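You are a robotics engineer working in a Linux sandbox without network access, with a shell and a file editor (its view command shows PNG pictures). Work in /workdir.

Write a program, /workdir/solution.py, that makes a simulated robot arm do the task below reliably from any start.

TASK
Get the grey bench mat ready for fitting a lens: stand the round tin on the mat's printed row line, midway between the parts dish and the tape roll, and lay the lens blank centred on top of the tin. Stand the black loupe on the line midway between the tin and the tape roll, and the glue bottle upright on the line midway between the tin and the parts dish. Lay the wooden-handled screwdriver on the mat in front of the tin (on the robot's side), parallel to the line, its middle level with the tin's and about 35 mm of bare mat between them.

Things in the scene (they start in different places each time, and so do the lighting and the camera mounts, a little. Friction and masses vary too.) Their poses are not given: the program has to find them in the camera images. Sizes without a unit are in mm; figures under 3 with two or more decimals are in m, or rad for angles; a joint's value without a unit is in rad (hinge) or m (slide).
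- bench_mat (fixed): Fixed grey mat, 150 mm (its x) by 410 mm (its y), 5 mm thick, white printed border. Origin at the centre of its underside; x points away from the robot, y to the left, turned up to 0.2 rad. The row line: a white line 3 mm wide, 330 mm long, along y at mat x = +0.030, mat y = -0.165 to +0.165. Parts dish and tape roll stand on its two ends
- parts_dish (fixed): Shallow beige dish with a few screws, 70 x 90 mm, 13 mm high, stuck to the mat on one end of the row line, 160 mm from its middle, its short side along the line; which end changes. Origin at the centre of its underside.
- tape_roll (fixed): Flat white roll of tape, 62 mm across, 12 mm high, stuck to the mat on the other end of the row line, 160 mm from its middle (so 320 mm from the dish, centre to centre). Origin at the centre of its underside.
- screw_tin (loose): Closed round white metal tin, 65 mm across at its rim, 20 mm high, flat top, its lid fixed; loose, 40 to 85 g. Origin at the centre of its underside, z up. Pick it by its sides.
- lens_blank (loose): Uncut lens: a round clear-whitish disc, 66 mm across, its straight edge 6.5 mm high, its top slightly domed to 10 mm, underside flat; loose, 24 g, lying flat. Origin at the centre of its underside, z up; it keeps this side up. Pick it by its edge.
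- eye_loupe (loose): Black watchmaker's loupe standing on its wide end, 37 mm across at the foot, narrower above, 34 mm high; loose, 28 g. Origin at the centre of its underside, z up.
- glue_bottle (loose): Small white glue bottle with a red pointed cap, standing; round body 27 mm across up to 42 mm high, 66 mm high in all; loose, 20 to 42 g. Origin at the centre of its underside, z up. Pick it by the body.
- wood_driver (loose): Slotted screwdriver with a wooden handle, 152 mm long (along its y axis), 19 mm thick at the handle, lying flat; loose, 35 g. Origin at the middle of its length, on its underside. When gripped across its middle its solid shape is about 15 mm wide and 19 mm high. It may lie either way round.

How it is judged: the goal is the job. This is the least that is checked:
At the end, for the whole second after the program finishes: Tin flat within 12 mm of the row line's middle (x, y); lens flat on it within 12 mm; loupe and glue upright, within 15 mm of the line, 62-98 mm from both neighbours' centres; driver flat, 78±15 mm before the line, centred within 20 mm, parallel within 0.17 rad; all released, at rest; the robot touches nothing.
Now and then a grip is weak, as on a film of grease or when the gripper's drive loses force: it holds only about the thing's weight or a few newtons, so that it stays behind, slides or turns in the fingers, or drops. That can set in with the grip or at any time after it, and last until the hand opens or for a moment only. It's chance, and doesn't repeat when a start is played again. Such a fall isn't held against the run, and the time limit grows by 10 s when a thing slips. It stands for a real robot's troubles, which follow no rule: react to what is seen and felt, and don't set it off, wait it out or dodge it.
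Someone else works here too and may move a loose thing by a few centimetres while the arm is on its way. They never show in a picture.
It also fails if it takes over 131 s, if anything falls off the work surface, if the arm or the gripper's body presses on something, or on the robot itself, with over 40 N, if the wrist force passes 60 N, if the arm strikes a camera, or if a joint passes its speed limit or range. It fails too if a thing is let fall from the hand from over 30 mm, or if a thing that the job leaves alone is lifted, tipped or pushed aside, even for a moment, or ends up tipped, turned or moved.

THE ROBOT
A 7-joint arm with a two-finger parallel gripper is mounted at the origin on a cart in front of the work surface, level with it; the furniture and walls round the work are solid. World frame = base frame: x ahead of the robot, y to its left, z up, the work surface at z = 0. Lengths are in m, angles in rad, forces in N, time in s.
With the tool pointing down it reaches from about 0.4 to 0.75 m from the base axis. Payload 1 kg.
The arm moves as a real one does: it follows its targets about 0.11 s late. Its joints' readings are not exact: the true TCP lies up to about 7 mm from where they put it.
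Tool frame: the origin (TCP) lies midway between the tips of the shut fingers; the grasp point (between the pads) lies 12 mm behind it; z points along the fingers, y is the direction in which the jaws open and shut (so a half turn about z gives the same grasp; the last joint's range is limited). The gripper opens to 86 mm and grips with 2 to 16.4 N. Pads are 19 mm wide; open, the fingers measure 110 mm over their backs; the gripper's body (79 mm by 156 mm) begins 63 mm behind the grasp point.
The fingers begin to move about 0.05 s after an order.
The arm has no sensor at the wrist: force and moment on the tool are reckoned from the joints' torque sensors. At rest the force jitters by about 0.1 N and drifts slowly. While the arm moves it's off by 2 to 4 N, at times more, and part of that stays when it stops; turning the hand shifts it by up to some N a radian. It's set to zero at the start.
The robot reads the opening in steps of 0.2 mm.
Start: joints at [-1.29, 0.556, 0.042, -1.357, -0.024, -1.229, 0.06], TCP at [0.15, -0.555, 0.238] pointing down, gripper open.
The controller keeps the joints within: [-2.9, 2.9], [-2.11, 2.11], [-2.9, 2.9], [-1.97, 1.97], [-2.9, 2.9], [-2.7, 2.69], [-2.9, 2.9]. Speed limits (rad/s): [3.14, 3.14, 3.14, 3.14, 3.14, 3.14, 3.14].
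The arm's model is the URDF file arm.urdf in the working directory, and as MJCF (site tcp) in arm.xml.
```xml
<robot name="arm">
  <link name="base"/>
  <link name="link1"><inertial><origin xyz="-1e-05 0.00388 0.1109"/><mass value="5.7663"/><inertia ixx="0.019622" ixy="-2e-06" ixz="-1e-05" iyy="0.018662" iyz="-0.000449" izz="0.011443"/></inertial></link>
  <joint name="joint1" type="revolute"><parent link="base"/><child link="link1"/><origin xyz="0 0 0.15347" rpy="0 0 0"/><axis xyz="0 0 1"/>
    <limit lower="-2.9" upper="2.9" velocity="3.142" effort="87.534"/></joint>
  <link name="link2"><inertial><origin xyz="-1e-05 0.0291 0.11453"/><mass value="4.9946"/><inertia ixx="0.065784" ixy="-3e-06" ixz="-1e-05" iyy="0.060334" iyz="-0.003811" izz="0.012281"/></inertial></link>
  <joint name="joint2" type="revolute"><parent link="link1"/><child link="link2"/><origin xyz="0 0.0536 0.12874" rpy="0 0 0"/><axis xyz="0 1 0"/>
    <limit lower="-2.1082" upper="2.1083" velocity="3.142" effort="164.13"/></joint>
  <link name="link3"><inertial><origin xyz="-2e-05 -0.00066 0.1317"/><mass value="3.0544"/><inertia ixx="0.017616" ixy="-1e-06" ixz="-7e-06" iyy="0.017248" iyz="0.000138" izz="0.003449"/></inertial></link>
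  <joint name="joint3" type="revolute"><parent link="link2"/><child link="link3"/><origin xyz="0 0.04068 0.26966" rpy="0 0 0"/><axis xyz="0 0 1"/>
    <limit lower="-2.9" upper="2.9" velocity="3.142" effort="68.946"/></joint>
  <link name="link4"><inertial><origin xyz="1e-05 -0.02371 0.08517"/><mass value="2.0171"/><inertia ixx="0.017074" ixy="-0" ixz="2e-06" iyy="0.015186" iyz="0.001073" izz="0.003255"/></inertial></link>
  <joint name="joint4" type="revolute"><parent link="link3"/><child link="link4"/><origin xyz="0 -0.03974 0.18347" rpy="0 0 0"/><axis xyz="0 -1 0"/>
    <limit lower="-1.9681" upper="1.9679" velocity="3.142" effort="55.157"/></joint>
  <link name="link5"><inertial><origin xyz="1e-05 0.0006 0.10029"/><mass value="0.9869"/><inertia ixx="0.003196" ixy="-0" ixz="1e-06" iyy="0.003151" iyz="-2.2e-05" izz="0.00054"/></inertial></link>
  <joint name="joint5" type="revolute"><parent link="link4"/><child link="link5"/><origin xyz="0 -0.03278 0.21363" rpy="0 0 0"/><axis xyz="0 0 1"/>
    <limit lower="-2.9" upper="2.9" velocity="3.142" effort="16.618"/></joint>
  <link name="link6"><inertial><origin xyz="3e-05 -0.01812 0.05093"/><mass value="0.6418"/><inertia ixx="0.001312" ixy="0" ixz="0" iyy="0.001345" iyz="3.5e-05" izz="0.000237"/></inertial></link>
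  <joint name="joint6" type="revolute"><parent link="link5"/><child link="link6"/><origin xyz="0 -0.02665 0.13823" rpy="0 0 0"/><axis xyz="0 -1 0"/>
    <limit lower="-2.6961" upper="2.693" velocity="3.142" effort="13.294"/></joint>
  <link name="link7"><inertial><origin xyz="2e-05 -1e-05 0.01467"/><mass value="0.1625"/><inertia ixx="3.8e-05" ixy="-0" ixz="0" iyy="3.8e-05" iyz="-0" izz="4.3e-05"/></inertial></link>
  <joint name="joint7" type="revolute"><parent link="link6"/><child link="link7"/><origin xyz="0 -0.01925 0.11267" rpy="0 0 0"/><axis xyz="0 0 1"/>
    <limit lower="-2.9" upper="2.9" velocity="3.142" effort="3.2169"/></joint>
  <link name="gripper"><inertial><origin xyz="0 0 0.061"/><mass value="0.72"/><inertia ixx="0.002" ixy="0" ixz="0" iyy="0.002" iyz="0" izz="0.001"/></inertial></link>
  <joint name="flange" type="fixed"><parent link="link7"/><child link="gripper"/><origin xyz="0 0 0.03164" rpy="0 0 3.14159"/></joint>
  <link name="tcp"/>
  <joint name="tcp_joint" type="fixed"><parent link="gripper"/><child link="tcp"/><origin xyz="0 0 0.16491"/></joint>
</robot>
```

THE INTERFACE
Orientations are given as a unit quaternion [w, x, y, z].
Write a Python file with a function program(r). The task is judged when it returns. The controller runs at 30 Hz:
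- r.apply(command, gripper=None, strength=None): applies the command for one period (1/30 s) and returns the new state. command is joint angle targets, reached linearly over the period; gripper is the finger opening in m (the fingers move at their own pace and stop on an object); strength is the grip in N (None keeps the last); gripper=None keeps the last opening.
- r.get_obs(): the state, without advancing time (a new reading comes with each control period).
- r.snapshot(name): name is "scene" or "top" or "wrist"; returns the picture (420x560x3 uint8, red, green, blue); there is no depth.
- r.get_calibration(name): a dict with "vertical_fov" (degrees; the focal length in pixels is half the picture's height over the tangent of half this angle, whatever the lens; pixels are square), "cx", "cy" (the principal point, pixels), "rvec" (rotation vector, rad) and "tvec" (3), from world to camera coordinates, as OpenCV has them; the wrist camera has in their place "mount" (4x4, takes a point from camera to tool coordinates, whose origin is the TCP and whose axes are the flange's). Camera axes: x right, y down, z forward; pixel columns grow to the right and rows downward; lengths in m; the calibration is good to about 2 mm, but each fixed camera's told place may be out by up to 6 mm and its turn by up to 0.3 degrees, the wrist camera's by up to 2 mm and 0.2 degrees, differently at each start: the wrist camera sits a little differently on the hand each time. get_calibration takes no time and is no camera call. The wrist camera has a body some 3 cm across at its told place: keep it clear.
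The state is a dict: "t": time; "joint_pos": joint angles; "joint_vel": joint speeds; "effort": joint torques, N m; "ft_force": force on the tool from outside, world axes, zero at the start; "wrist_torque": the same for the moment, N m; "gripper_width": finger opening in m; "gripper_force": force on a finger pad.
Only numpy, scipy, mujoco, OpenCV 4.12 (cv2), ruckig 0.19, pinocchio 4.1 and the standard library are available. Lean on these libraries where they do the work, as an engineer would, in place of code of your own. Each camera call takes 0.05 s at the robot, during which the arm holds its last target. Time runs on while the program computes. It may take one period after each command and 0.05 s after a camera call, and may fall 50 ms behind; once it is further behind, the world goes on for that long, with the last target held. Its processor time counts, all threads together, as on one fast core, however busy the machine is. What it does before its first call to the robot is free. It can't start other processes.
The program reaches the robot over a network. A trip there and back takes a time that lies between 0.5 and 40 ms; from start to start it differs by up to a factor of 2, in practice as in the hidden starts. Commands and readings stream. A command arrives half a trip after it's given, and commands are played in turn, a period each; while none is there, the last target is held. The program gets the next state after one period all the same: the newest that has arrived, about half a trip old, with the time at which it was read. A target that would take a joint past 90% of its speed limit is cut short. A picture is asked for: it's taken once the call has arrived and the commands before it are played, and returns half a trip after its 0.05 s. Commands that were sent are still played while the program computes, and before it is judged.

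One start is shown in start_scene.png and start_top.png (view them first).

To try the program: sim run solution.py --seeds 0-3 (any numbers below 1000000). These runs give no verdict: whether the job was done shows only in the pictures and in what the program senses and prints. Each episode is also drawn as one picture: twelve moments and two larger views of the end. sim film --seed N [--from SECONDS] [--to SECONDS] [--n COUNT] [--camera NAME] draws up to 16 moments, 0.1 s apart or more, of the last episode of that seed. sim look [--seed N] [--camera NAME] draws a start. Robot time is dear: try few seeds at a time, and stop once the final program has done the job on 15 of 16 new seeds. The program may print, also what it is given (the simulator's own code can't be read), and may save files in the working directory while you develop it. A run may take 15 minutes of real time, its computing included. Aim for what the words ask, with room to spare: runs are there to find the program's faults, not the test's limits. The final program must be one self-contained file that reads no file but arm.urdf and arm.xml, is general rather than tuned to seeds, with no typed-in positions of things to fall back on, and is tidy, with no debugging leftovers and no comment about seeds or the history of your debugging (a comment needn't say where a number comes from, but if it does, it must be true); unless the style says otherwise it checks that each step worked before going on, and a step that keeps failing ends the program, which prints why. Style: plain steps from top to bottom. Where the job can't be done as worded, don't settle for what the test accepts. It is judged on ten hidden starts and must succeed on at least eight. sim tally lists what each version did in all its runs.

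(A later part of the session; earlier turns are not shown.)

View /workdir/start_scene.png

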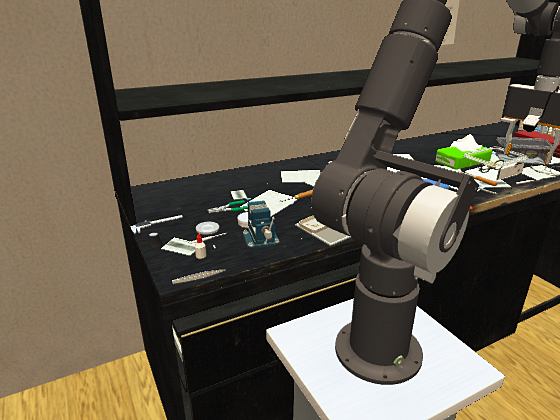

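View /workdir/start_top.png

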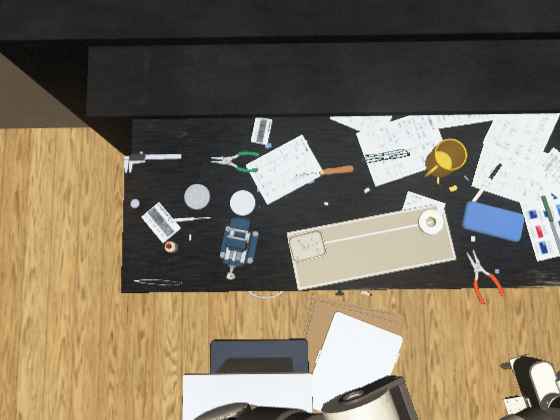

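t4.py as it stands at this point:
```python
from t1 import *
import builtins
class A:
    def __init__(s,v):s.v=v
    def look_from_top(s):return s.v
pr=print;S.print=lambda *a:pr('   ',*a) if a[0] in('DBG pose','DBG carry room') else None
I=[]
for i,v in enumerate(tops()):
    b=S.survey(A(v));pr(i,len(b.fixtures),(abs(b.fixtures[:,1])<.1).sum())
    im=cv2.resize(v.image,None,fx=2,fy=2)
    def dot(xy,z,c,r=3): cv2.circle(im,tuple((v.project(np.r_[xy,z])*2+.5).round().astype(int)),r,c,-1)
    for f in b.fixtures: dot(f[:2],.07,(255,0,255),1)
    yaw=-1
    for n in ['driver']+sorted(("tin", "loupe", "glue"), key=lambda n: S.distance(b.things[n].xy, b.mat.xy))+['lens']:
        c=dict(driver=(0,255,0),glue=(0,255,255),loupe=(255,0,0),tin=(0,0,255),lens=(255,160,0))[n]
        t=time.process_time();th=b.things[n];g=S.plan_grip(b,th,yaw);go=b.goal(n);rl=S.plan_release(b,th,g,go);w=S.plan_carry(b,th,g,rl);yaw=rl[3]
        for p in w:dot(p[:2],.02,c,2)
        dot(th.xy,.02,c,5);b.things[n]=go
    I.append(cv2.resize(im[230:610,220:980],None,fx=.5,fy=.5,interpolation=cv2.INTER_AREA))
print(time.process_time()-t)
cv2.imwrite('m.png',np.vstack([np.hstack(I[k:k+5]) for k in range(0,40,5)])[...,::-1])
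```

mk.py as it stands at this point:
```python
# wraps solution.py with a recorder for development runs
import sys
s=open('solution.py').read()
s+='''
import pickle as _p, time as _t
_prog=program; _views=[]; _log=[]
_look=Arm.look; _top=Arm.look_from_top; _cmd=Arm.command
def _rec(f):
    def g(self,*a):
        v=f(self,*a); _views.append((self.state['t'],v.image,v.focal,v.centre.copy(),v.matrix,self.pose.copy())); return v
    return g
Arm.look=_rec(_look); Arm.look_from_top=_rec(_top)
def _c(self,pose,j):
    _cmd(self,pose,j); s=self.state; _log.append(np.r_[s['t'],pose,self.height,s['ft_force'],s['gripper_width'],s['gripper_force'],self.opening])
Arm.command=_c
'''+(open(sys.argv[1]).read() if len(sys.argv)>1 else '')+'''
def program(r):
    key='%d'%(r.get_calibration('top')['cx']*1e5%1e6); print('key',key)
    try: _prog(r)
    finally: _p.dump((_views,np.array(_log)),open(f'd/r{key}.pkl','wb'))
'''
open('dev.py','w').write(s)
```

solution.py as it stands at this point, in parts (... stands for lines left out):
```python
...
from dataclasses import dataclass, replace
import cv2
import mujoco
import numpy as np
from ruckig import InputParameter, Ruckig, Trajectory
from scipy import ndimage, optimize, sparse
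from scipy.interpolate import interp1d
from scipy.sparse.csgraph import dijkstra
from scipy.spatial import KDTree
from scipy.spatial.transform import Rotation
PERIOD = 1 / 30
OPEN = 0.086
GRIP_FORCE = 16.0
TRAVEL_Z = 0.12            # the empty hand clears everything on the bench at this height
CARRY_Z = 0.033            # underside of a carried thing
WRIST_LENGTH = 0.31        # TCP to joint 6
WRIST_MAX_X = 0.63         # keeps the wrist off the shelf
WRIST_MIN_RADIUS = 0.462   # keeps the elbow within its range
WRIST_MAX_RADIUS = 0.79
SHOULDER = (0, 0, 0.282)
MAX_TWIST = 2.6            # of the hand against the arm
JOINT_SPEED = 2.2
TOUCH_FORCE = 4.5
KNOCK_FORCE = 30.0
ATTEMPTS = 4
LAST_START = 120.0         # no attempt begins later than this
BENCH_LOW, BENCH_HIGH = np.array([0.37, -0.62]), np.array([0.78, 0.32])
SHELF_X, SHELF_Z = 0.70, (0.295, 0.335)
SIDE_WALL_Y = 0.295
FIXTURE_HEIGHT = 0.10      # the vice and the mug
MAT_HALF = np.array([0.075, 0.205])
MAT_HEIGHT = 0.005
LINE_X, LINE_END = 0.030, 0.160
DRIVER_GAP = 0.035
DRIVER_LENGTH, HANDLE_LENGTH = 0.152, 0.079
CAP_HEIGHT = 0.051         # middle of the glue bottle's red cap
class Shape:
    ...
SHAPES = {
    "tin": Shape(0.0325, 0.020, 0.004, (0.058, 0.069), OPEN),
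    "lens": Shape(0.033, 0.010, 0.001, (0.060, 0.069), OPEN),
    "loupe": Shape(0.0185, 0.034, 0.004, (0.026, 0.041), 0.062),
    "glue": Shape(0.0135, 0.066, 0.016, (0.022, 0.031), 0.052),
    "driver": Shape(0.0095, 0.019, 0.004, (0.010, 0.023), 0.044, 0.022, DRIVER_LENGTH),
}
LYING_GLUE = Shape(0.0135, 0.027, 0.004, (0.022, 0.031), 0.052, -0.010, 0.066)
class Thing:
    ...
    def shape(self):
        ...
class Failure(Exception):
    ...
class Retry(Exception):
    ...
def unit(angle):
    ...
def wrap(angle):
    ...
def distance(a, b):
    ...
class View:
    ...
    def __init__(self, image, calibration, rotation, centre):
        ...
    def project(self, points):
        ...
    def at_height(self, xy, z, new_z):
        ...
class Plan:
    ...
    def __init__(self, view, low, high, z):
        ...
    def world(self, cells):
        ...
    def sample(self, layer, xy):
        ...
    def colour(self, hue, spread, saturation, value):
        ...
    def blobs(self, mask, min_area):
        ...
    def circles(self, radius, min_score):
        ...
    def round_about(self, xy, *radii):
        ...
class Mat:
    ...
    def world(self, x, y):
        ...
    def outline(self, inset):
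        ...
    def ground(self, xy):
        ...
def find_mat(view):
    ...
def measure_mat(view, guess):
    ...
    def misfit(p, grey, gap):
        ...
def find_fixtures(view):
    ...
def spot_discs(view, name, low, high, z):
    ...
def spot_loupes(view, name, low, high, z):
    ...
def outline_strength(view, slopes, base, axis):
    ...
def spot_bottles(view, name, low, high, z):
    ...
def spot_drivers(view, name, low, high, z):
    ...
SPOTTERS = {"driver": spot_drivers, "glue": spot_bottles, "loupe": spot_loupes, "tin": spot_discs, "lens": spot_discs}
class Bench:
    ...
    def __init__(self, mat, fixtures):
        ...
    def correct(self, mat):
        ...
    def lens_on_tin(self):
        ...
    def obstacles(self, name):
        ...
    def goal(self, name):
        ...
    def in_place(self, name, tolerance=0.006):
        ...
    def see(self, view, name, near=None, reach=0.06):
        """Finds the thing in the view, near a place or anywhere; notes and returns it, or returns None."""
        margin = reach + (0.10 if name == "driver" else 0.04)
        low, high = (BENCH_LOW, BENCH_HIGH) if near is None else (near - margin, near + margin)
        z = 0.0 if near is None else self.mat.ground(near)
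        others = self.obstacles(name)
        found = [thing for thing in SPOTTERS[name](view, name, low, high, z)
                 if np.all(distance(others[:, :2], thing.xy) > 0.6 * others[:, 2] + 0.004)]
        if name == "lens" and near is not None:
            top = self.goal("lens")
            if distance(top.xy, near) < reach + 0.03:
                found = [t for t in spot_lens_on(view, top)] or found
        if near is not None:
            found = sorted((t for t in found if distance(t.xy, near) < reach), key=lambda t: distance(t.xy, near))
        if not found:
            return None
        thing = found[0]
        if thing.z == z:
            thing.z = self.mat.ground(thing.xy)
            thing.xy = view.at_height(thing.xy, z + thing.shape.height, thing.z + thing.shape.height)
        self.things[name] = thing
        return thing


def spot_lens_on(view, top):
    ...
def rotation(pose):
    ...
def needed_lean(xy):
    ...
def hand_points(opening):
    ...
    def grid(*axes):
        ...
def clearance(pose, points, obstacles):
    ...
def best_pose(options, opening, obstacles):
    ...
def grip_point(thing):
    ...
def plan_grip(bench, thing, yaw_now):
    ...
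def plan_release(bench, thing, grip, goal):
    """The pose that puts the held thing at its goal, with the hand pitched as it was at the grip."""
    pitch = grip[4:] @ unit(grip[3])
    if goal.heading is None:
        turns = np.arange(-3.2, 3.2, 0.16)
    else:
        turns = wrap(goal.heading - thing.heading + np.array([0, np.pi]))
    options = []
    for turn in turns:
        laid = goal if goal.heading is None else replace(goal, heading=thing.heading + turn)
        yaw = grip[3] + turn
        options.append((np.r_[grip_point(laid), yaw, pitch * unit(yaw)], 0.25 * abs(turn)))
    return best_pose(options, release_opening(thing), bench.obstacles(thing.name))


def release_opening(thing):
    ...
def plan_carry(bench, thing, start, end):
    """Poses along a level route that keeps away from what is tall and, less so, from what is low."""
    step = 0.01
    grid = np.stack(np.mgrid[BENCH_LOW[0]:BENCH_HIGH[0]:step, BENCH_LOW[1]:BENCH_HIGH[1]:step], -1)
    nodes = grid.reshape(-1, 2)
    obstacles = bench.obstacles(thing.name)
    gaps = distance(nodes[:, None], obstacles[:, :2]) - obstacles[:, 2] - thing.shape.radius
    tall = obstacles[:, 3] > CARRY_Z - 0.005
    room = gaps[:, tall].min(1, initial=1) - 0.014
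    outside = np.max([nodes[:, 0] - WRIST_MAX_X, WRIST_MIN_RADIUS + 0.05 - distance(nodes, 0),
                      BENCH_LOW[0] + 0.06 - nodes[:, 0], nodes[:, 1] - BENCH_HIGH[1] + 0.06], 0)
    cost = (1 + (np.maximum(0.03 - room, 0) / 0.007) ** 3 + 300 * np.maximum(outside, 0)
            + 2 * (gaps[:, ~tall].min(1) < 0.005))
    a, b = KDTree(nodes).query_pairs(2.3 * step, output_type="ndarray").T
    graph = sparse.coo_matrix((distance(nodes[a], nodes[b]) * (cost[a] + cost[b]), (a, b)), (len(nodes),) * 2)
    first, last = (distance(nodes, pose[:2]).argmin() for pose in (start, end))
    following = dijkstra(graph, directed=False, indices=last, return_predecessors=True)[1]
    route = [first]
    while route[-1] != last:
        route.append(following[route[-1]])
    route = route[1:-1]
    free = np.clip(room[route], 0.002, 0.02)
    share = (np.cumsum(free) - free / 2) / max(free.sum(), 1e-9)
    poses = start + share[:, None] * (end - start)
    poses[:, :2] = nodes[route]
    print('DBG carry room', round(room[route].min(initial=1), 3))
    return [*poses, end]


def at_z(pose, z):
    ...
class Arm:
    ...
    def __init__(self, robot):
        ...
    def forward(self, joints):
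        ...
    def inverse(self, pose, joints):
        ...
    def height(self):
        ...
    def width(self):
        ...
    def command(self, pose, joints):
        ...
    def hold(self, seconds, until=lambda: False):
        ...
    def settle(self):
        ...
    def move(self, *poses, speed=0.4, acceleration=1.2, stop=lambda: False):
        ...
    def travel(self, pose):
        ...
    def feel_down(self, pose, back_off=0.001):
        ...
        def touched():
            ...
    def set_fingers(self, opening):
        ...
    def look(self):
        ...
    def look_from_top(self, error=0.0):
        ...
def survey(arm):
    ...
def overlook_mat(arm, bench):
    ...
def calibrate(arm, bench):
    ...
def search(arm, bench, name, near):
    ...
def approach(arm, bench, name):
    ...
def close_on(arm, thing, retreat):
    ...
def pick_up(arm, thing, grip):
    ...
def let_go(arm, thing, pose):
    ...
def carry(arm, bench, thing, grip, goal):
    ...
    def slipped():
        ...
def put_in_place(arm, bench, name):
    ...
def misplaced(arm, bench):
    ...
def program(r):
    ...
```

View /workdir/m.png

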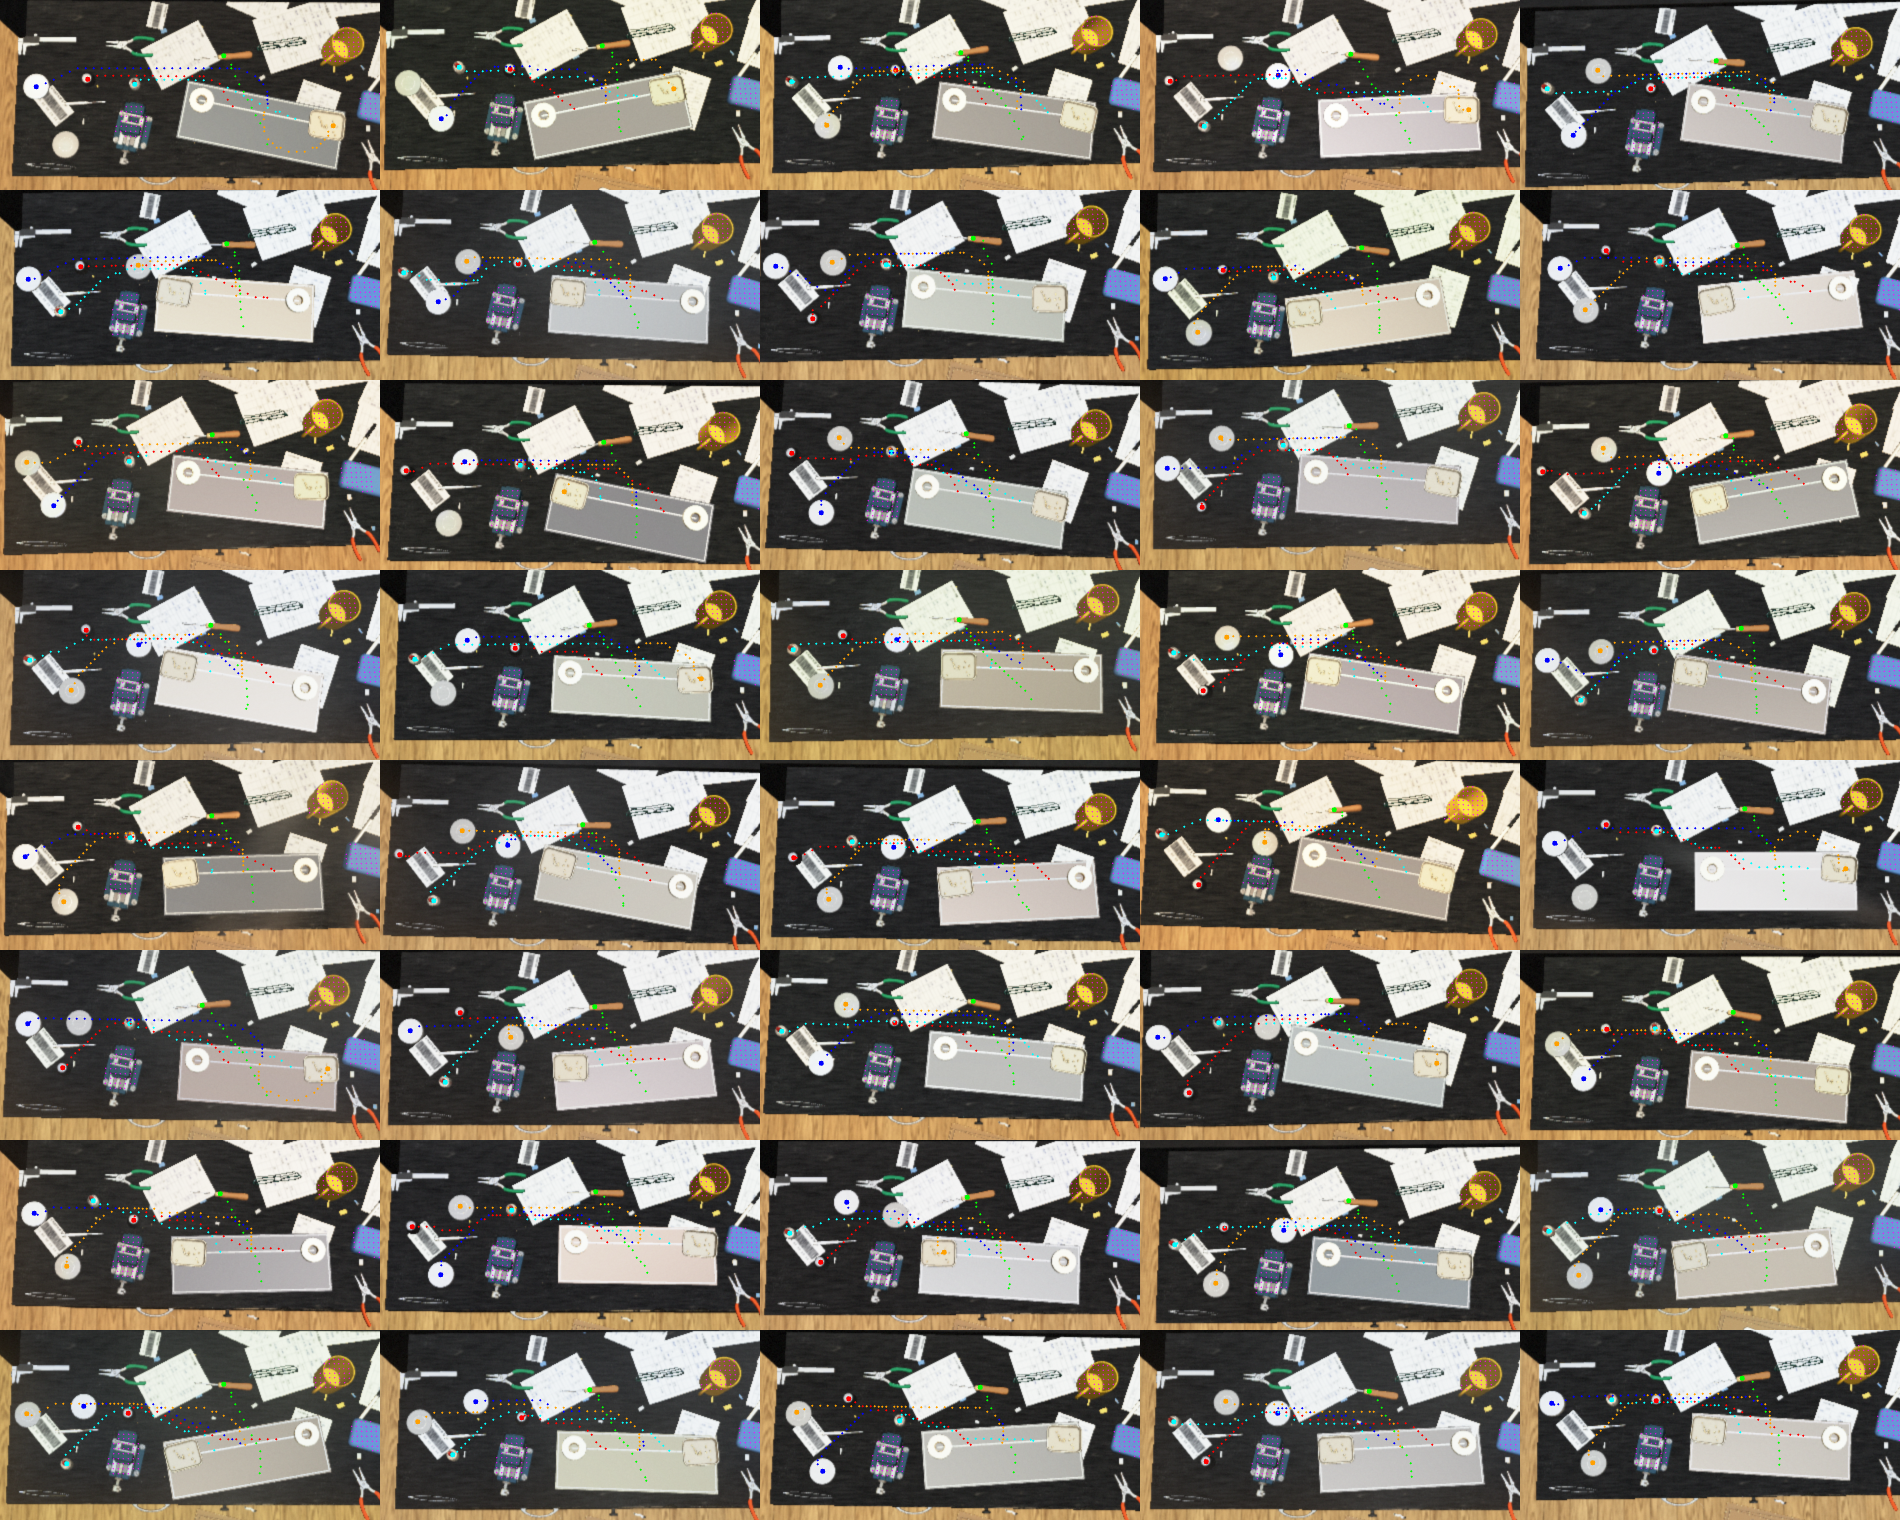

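```bash
cd /workdir; python3 - <<'E'
s=open('solution.py').read()
s=s.replace("> 0.6 * others[:, 2] + 0.004)]","> others[:, 2] + 0.3 * thing.shape.radius)]")
s=s.replace("    return best_pose(options, release_opening(thing), bench.obstacles(thing.name))","    obstacles = bench.obstacles(thing.name)\n    return best_pose(options, release_opening(thing), obstacles[obstacles[:, 3] > goal.z + 0.002])")
open('solution.py','w').write(s)
E
python3 t4.py > o.txt;grep pose o.txt | awk '$NF<0.011'; python3 mk.py; sim run dev.py --seeds 0,9 2>&1 | cut -c1-200
```

```text
    DBG pose [ 0.58  -0.003  0.004 -0.32   0.142 -0.047] 0.0106
seed 0: ran (67.78 s, 0.31 s of it while the program computed)
  peaks (forces smoothed over 0.04 s; joint_speed as a share of its limit): {'wrist_N': 22.8, 'joint_speed': 0.59}
  printed:
    key 960018
    DBG mat [ 0.1  3.9  0.5 -1.4] -0.63 [0.   1.94]
    DBG driver 0.0779 0.0215 [75.  5.]
    DBG glue [0.5885 0.0144] 1.0 0.65
    DBG loupe [0.6012 0.1349] 1.03 223 229 36
    DBG disc tin [0.4359 0.1843] 0.0 1.09 215 227
    DBG disc tin [0.5816 0.2642] 0.0 1.02 248 249
    DBG disc tin [ 0.5496 -0.155 ] 0.0 0.85 153 244
    DBG disc tin [ 0.6993 -0.5402] 0.0 0.55 110 117
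    DBG disc tin [ 0.4818 -0.4823] 0.0 0.51 203 228
    DBG disc lens [0.4365 0.1885] 0.0 1.06 216 227
    DBG disc lens [0.5837 0.2672] 0.0 0.91 248 249
    DBG disc lens [ 0.5515 -0.1542] 0.0 0.73 152 242
    DBG disc lens [ 0.7007 -0.5434] 0.0 0.57 110 118
    DBG disc lens [ 0.6765 -0.499 ] 0.0 0.54 102 130
    DBG disc lens [ 0.4849 -0.4849] 0.0 0.54 199 228
    DBG mat [-11.3  -1.7   0.1  -2.4] -0.61 [0.41 2.14]
    DBG calib -0.00292942328801193 [-0.01134351 -0.00166163]
    DBG pose [ 0.653 -0.235  0.004 -1.483 -0.074 -0.   ] 0.0171
    DBG driver 0.0794 0.0196 [59.  3.]
    DBG driver 0.0807 0.0192 [59.  2.]
    DBG contact None
    DBG grip driver 0.0144 0.004
    DBG pose [ 4.270e-01 -3.190e-01  9.000e-03 -1.768e+00  1.000e-03  6.000e-03] 0.0663
    DBG carry room 0.168
    DBG setdown 0.0007
    DBG driver 0.079 0.0177 [51.  1.]
    15.4 s: the driver is 0.4 mm from its place
    DBG pose [ 0.577  0.013  0.016 -0.32   0.142 -0.047] 0.0193
    DBG glue [0.5796 0.0117] 0.96 0.51
    DBG glue [0.5793 0.0118] 0.9 0.61
    DBG contact None
    DBG grip glue 0.0264 0.016
    DBG pose [ 0.491 -0.391  0.021 -1.76  -0.028 -0.147] 0.0212
    DBG carry room 0.029
    DBG setdown -0.0006
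    DBG glue [ 0.4909 -0.3927] 0.89 0.59
    28.2 s: the glue is 1.8 mm from its place
    DBG pose [ 0.59   0.133  0.004 -1.76   0.     0.   ] 0.026
    DBG loupe [0.5958 0.1312] 1.13 227 234 50
    DBG loupe [0.5955 0.1313] 1.25 229 234 53
    DBG contact None
    DBG grip loupe 0.0336 0.004
    DBG pose [ 0.522 -0.234  0.009 -1.76  -0.    -0.   ] 0.0289
    DBG carry room 0.042
    DBG setdown 0.0
    DBG loupe [ 0.5229 -0.2338] 1.22 198 231 102
    40.2 s: the loupe is 0.7 mm from its place
    DBG pose [ 0.57   0.263  0.004 -1.76   0.     0.   ] 0.0456
    DBG disc tin [0.5771 0.261 ] 0.0 1.13 245 247
    DBG disc tin [0.5763 0.2599] 0.0 1.18 239 242
    DBG contact None
    DBG grip tin 0.0612 0.004
    DBG pose [ 0.507 -0.312  0.009 -1.28   0.    -0.   ] 0.0161
    DBG carry room 0.018
    DBG setdown 0.0032
    DBG disc tin [ 0.5059 -0.3125] 0.005 1.07 228 231
    52.7 s: the tin is 0.7 mm from its place
    DBG pose [ 4.25e-01  1.87e-01  1.00e-03 -1.28e+00  0.00e+00  0.00e+00] 0.0317
    DBG disc lens [0.4308 0.1836] 0.0 1.13 222 229
    DBG disc lens [0.4296 0.1844] 0.0 1.16 224 229
    DBG contact 0.000537041410313739
    DBG grip lens 0.0646 0.0002
    DBG pose [ 0.506 -0.312  0.026 -1.28   0.    -0.   ] 0.03
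    DBG carry room 0.018
    DBG setdown -0.0012
    DBG disc lens [ 0.5061 -0.3083] 0.005 0.59 234 239
    DBG ring [(np.float32(1.34), array([ 0.5073, -0.3153])), (np.float32(0.64), array([ 0.522 , -0.2497]))]
    65.1 s: the lens is 3.1 mm from its place
    DBG driver 0.0774 0.0182 [ 1. 47.]
    DBG final driver [-0.0042 -0.0019]
    DBG glue [ 0.488  -0.3936] 0.81 0.69
    DBG final glue [-0.0029 -0.0028]
    DBG loupe [ 0.5192 -0.234 ] 1.05 180 195 81
    DBG final loupe [-0.0031 -0.0001]
    DBG disc lens [ 0.5004 -0.3139] 0.005 0.52 215 221
    DBG ring [(np.float32(0.65), array([ 0.5035, -0.3149]))]
    DBG final lens [-0.0024 -0.0024]
    66.4 s: the mat is ready
seed 9: ran (71.73 s, 0.24 s of it while the program computed)
  peaks (forces smoothed over 0.04 s; joint_speed as a share of its limit): {'wrist_N': 13.64, 'joint_speed': 0.6}; upsets: ['screw_tin was moved 22 mm at 28.3 s']
  printed:
    key 960018
    DBG mat [ 1.   1.6 -2.1  0.2] -0.53 [1.85 0.34]
    DBG driver 0.0774 0.0213 [65. -1.]
    DBG glue [0.6125 0.0071] 1.0 0.82
    DBG loupe [0.6392 0.1454] 1.0 204 214 42
    DBG loupe [0.5448 0.2519] 0.59 229 237 162
    DBG disc tin [0.5932 0.2665] 0.0 1.05 236 238
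    DBG disc tin [ 0.5465 -0.4557] 0.0 0.86 178 243
    DBG disc tin [0.4836 0.1935] 0.0 0.85 207 208
    DBG disc tin [ 0.5161 -0.1514] 0.0 0.51 202 223
    DBG disc lens [0.5954 0.2693] 0.0 0.98 236 238
    DBG disc lens [ 0.5483 -0.4581] 0.0 0.82 185 241
    DBG disc lens [0.4868 0.1976] 0.0 0.79 206 209
    DBG disc lens [ 0.5175 -0.1508] 0.0 0.53 205 223
    DBG disc lens [ 0.6794 -0.4991] 0.0 0.52 69 143
    DBG mat [-12.   -3.8  -0.5   0.1] -0.54 [2.07 0.43]
    DBG calib -0.0030379840258734593 [-0.01195752 -0.00377616]
    DBG pose [ 0.649 -0.217  0.004 -1.439 -0.062 -0.   ] 0.0187
    DBG driver 0.0784 0.0196 [41.  1.]
    DBG driver 0.0799 0.0195 [41.  1.]
    DBG contact None
    DBG grip driver 0.0142 0.004
    DBG pose [ 4.440e-01 -3.330e-01  9.000e-03 -1.464e+00 -1.000e-03  7.000e-03] 0.0675
    DBG carry room 0.173
    DBG setdown 0.0005
    DBG driver 0.0779 0.017 [39.  4.]
    15.4 s: the driver is 0.7 mm from its place
    DBG pose [ 0.601  0.003  0.016 -0.8    0.105 -0.108] 0.0193
    DBG glue [0.6029 0.0011] 0.95 0.59
    DBG glue [0.6028 0.0021] 0.9 0.54
    DBG contact None
    DBG grip glue 0.0264 0.016
    DBG pose [ 0.51  -0.224  0.021 -1.44   0.02  -0.149] 0.0208
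    DBG carry room 0.04
    DBG setdown 0.0001
    DBG glue [ 0.5102 -0.222 ] 0.9 0.7
    27.1 s: the glue is 1.9 mm from its place
    DBG pose [ 0.627  0.142  0.004 -1.44   0.     0.   ] 0.025
    DBG loupe [0.6307 0.1403] 1.12 228 232 63
    DBG loupe [0.6307 0.14  ] 1.27 217 222 59
    DBG contact None
    DBG grip loupe 0.0335 0.0039
    DBG pose [ 0.527 -0.383  0.009 -1.44   0.    -0.   ] 0.0294
    DBG carry room 0.031
    DBG setdown -0.0002
    DBG loupe [ 0.5267 -0.387 ] 1.0 225 247 172
    43.8 s: the loupe is 3.1 mm from its place
    DBG pose [ 0.581  0.263  0.004 -1.28   0.     0.   ] 0.0326
    DBG disc tin [0.5649 0.2487] 0.0 1.11 237 239
    DBG moved tin
    DBG pose [ 0.565  0.249  0.004 -1.44   0.     0.   ] 0.0198
    DBG disc tin [0.5656 0.2477] 0.0 1.1 237 239
    DBG disc tin [0.4816 0.1882] 0.0 0.58 0 212
    DBG disc tin [0.5654 0.2486] 0.0 1.18 234 236
    DBG contact None
    DBG grip tin 0.061 0.0039
    DBG pose [ 0.518 -0.303  0.009 -0.96   0.    -0.   ] 0.0173
    DBG carry room 0.021
    DBG setdown -0.0001
    DBG disc tin [ 0.5184 -0.305 ] 0.005 1.12 216 219
    57.2 s: the tin is 1.6 mm from its place
    DBG pose [ 0.475  0.194  0.001 -0.96   0.     0.   ] 0.0562
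    DBG disc lens [0.478  0.1899] 0.0 1.0 235 237
    DBG disc lens [0.4772 0.1902] 0.0 1.13 214 218
    DBG contact 0.0005377908618997241
    DBG grip lens 0.0647 0.0001
    DBG pose [ 0.518 -0.305  0.026 -0.96   0.    -0.   ] 0.03
    DBG carry room 0.02
    DBG setdown -0.0012
    DBG disc lens [ 0.5163 -0.3007] 0.005 0.81 231 233
    DBG ring [(np.float32(1.25), array([ 0.5193, -0.3078])), (np.float32(0.33), array([ 0.514, -0.355]))]
    69.0 s: the lens is 2.9 mm from its place
    DBG driver 0.0761 0.0175 [37.  5.]
    DBG final driver [-0.0025 -0.0022]
    DBG glue [ 0.5093 -0.2243] 0.95 0.6
    DBG final glue [-0.0005 -0.0004]
    DBG loupe [ 0.5256 -0.3854] 1.06 193 208 123
    DBG final loupe [-0.0013 -0.0025]
    DBG disc lens [ 0.5153 -0.3056] 0.005 0.75 220 222
    DBG ring [(np.float32(0.58), array([ 0.5167, -0.3074])), (np.float32(0.32), array([ 0.5401, -0.3486]))]
    DBG final lens [-0.0017 -0.0024]
    70.4 s: the mat is ready
seed 0 drawn, picture: /workdir/pics/film_4_0.png
seed 9 drawn, picture: /workdir/pics/film_4_9.png
2 run
```

```bash
cd /workdir; sed -i "s/r.get_calibration('top')\['cx'\]\*1e5%1e6/abs(r.get_calibration('wrist')['mount'][0][3])*1e9%1e6/" mk.py; cat > sh.py <<'E'
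import pickle,cv2,numpy as np,sys
V,L=pickle.load(open(f'd/r{sys.argv[1]}.pkl','rb'))
a,b=(float(x) for x in sys.argv[2:4]) if len(sys.argv)>2 else (0,999)
I=[]
for v in V:
    if a<=v[0]<=b:
        i=v[1][...,::-1].copy();cv2.putText(i,'%.1f'%v[0],(5,25),0,.8,(0,255,0),2);I.append(i)
n=4 if len(I)>9 else 3
I+=[I[0]*0]*(-len(I)%n)
cv2.imwrite('m.png',np.vstack([np.hstack(I[k:k+n]) for k in range(0,len(I),n)]))
E
python3 sh.py 960018 1 99
```

View /workdir/m.png

View /workdir/pics/film_4_0.png

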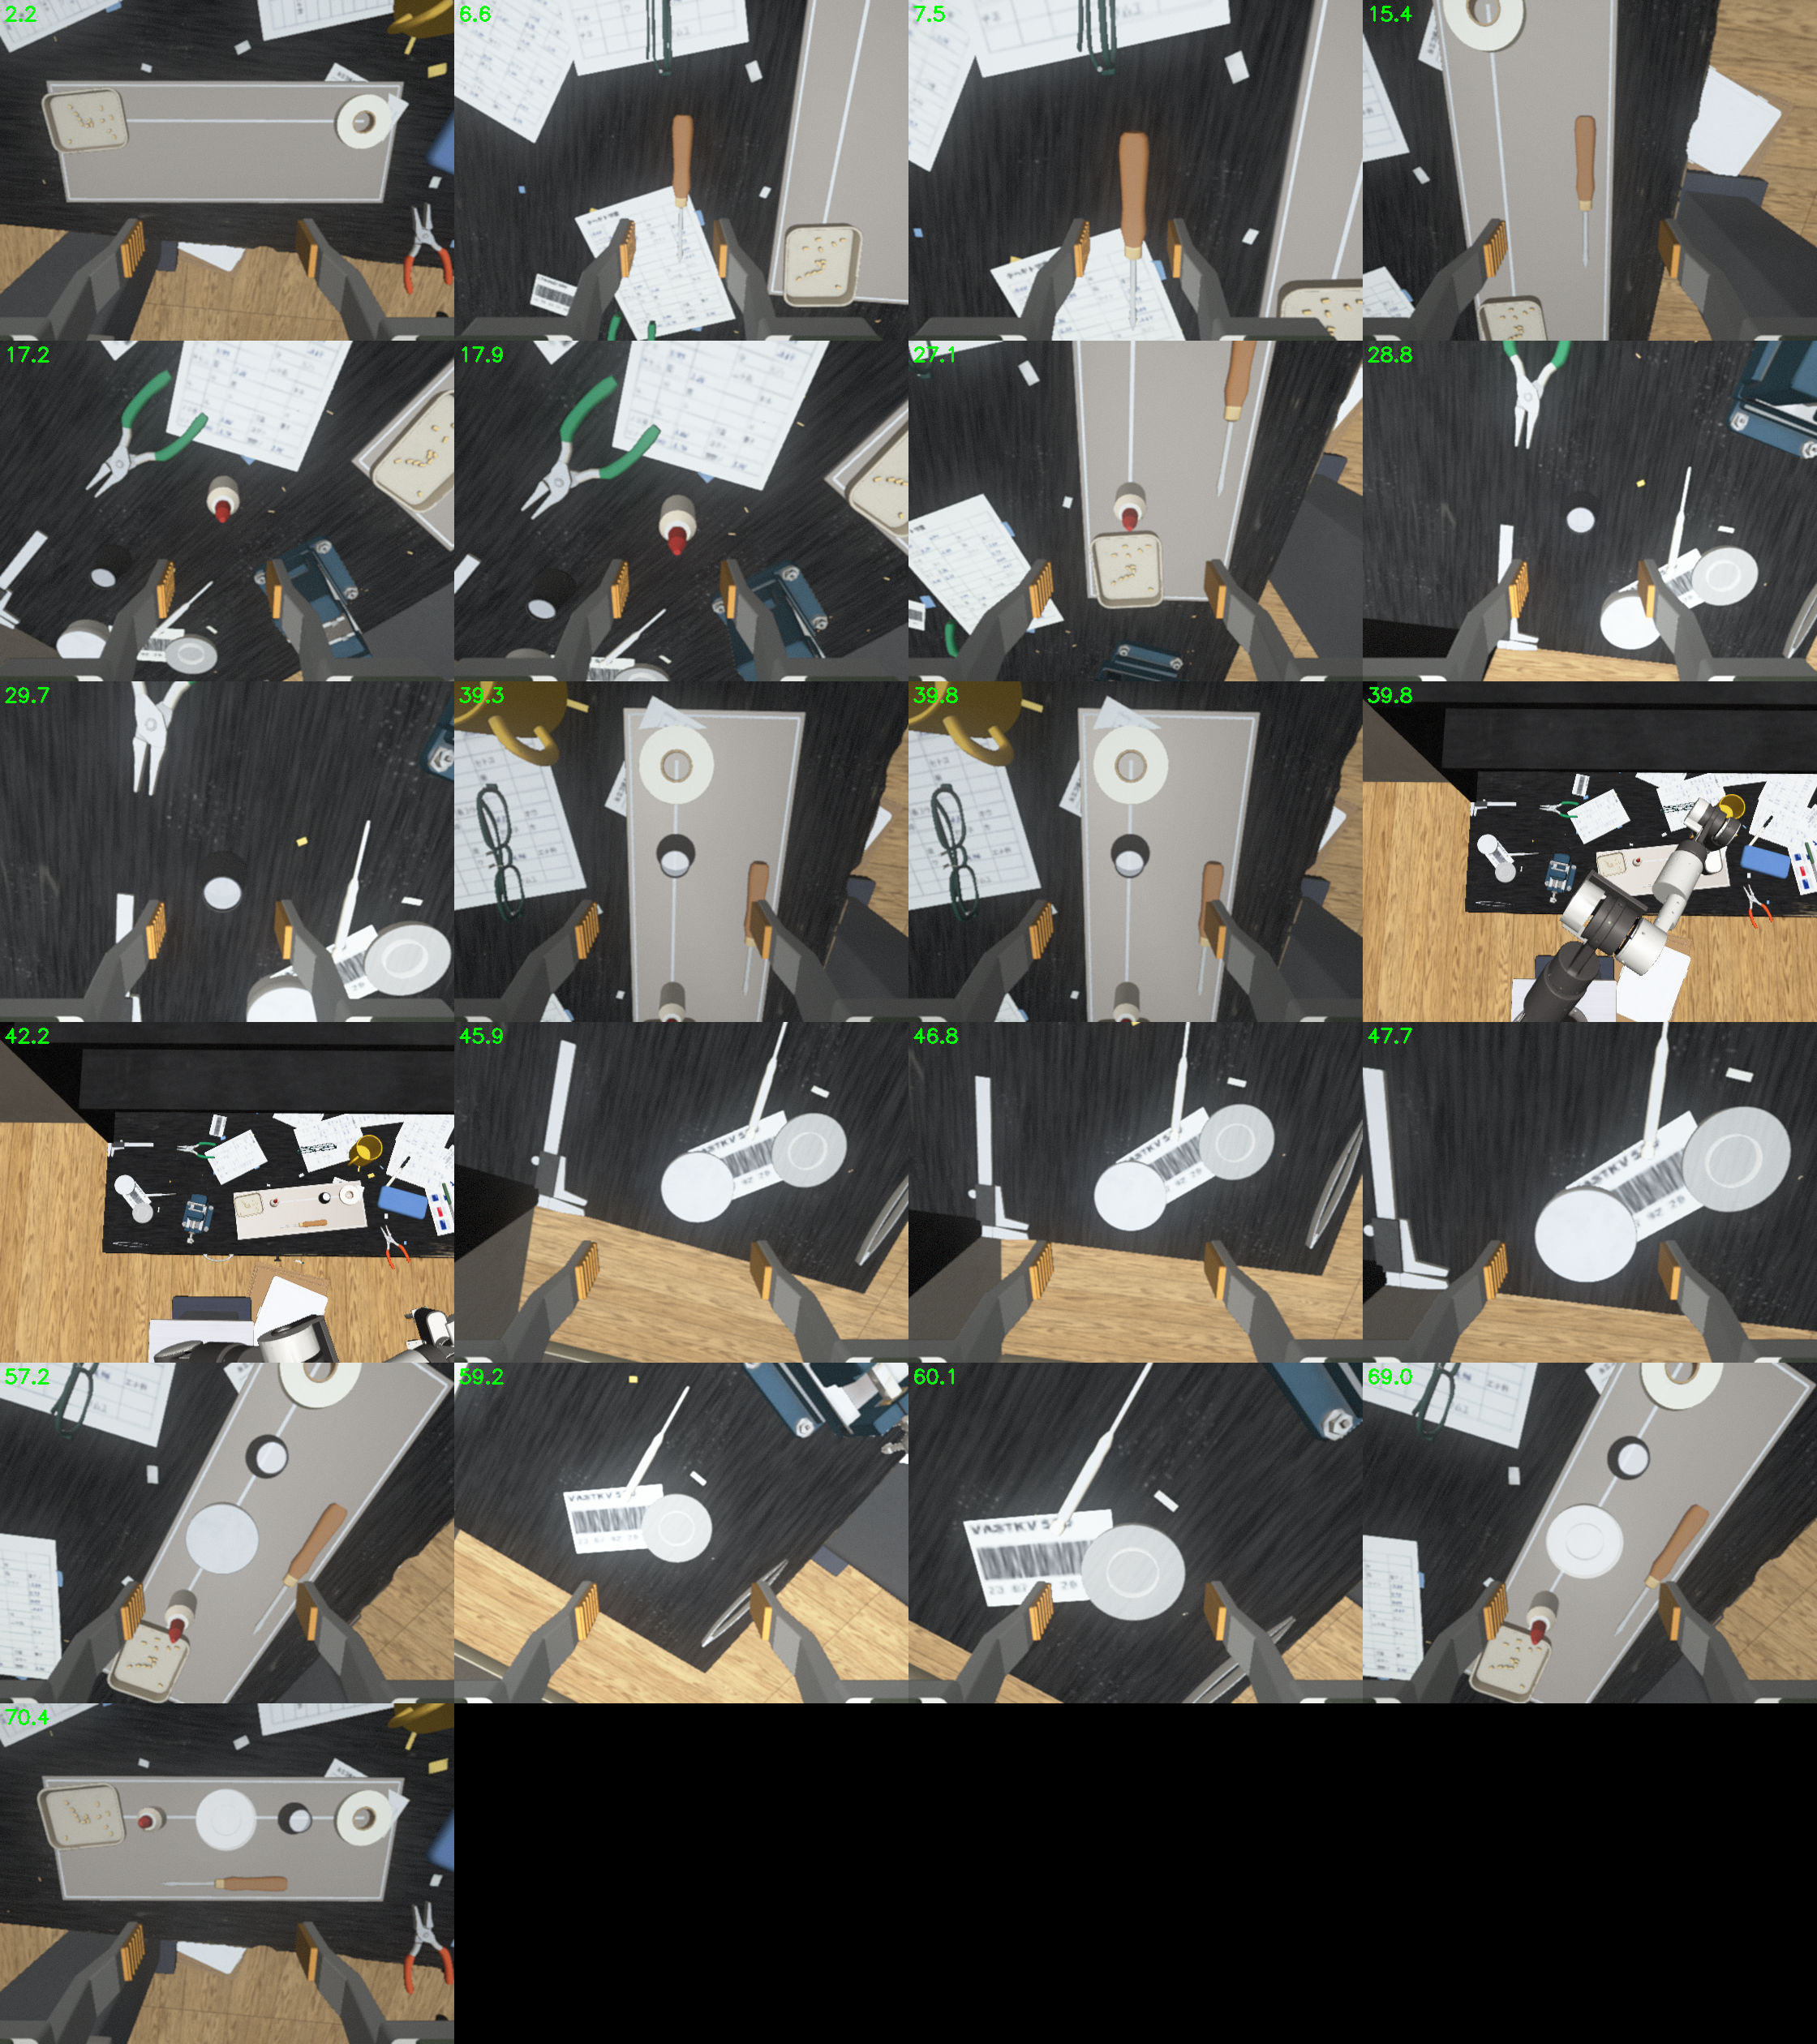

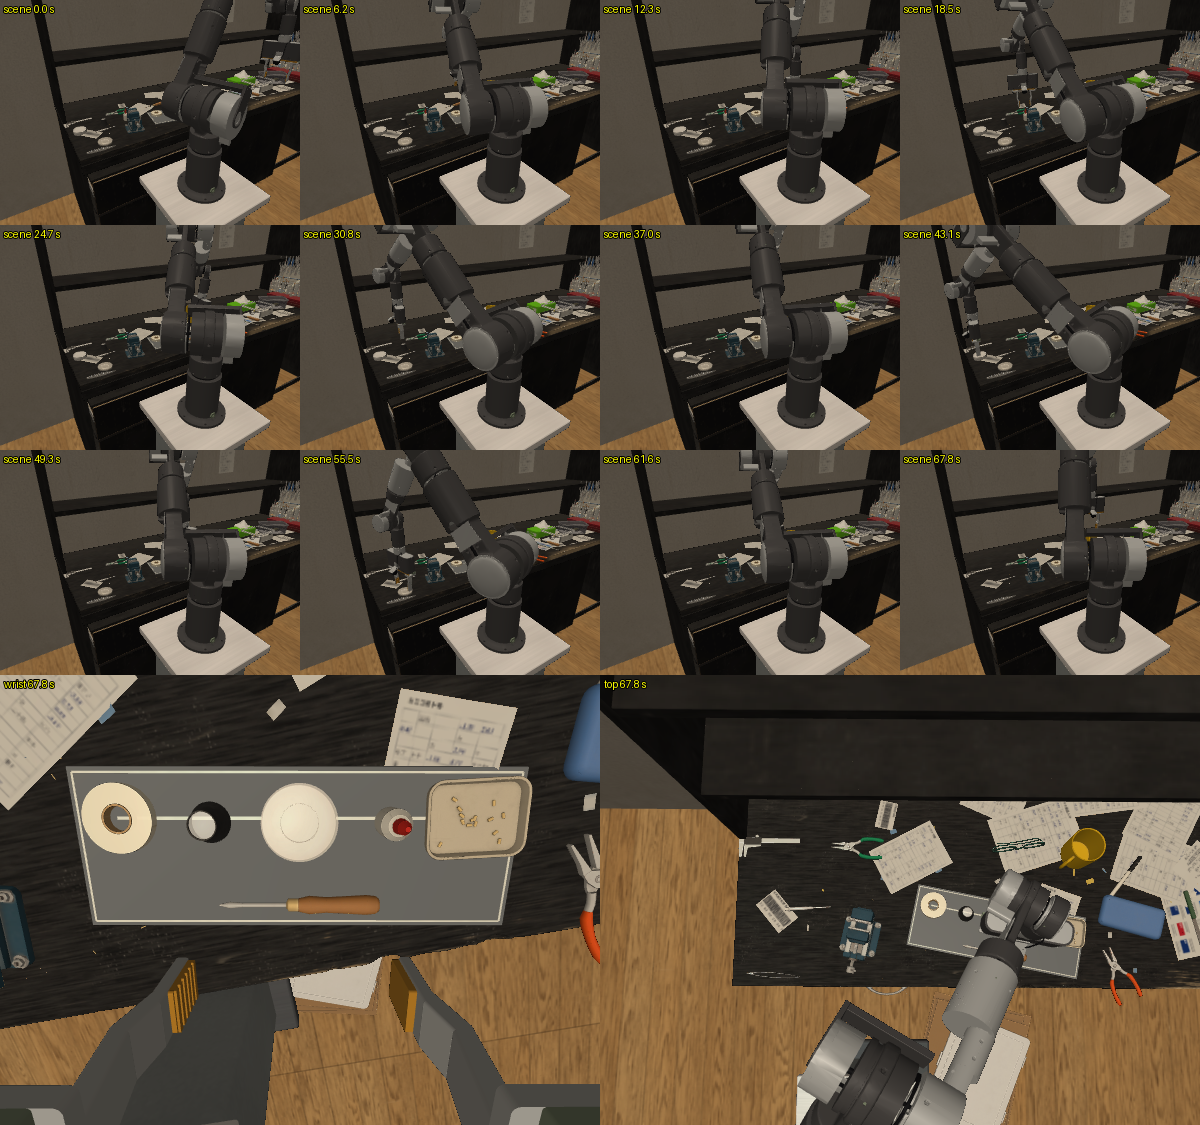

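```bash
cd /workdir; cat > ld.py <<'E'
import solution as S, cv2, numpy as np, pickle,sys
np.set_printoptions(precision=4,suppress=True,linewidth=200,legacy='1.25')
def load(k):
    V,L=pickle.load(open(f'd/r{k}.pkl','rb'));out=[]
    for t,im,f,c,m,p in V:
        v=S.View.__new__(S.View);v.image,v.focal,v.centre,v.matrix,v.t,v.pose=im,f,c,m,t,p;out.append(v)
    return out,L
def at(V,t): return min(V,key=lambda v:abs(v.t-t))
def tile(I,n=4):
    I=[cv2.resize(i,(450,450),interpolation=cv2.INTER_CUBIC) for i in I];I+=[I[0]*0]*(-len(I)%n)
    cv2.imwrite('m.png',np.vstack([np.hstack(I[k:k+n]) for k in range(0,len(I),n)])[...,::-1])
E
cat > t5.py <<'E'
from ld import *
V,L=load(960018);I=[]
for t,c,z in((39.3,(.527,-.383),.038),(70.4,(.527,-.383),.038),(29.7,(.63,.14),.033),(42.2,(.527,-.383),.038)):
    c=np.array(c);p=S.Plan(at(V,t),c-.03,c+.03,z);I.append(p.rgb);print([(r,round(p.circles(r/1000,0)[0][0],2)) for r in np.arange(10,15,.5)])
    xy=p.circles(.0115,0)[0][1];print(xy,np.percentile(p.round_about(xy,.002,.005,.008),(5,50)),np.percentile(p.round_about(xy,.013,.014,.015).min(0),(10,30,50)))
for t in (57.2,69,70.4):
    c=np.array([.518,-.305]);p=S.Plan(at(V,t),c-.05,c+.05,.0315);q=S.Plan(at(V,t),c-.05,c+.05,.025);I.append(np.clip((p.rgb-150.)*2.5,0,255).astype('u1'))
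    print(t,p.circles(.0335,0)[0],p.circles(.033,0)[0],q.circles(.0325,0)[0],p.circles(.016,0)[0])
tile(I)
E
python3 t5.py
```

View /workdir/m.png

```text
[(10.0, 0.72), (10.5, 0.98), (11.0, 1.2), (11.5, 1.25), (12.0, 1.22), (12.5, 1.07), (13.0, 0.8), (13.5, 0.65), (14.0, 0.62), (14.5, 0.61)]
[ 0.5275 -0.3841] [168.9351 218.5778] [60.9248 62.8598 93.5408]
[(10.0, 0.73), (10.5, 0.97), (11.0, 1.13), (11.5, 1.09), (12.0, 1.08), (12.5, 1.04), (13.0, 0.84), (13.5, 0.61), (14.0, 0.57), (14.5, 0.55)]
[ 0.5258 -0.3849] [201.4548 208.2082] [54.4621 55.3372 58.9931]
[(10.0, 0.78), (10.5, 1.0), (11.0, 1.22), (11.5, 1.27), (12.0, 1.24), (12.5, 1.11), (13.0, 0.84), (13.5, 0.71), (14.0, 0.66), (14.5, 0.66)]
[0.6307 0.14  ] [217.1875 222.0234] [46.2392 49.6104 55.6948]
[(10.0, 1.05), (10.5, 1.04), (11.0, 1.05), (11.5, 1.04), (12.0, 1.02), (12.5, 0.98), (13.0, 0.93), (13.5, 0.86), (14.0, 0.79), (14.5, 0.71)]
[ 0.527 -0.385] [229.0834 246.9248] [17.5546 28.6562 68.6828]
57.2 (0.581583, array([ 0.5217, -0.3055])) (0.69330406, array([ 0.5185, -0.3082])) (1.1039929, array([ 0.5183, -0.3052])) (0.36210746, array([ 0.5308, -0.3199]))
69 (1.127749, array([ 0.5179, -0.3057])) (1.1114708, array([ 0.5179, -0.3051])) (1.0222087, array([ 0.5187, -0.3043])) (1.2290466, array([ 0.5184, -0.3067]))
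70.4 (0.9681244, array([ 0.5167, -0.307 ])) (1.09243, array([ 0.5167, -0.307 ])) (0.780596, array([ 0.517, -0.306])) (0.56538606, array([ 0.516, -0.307]))
```

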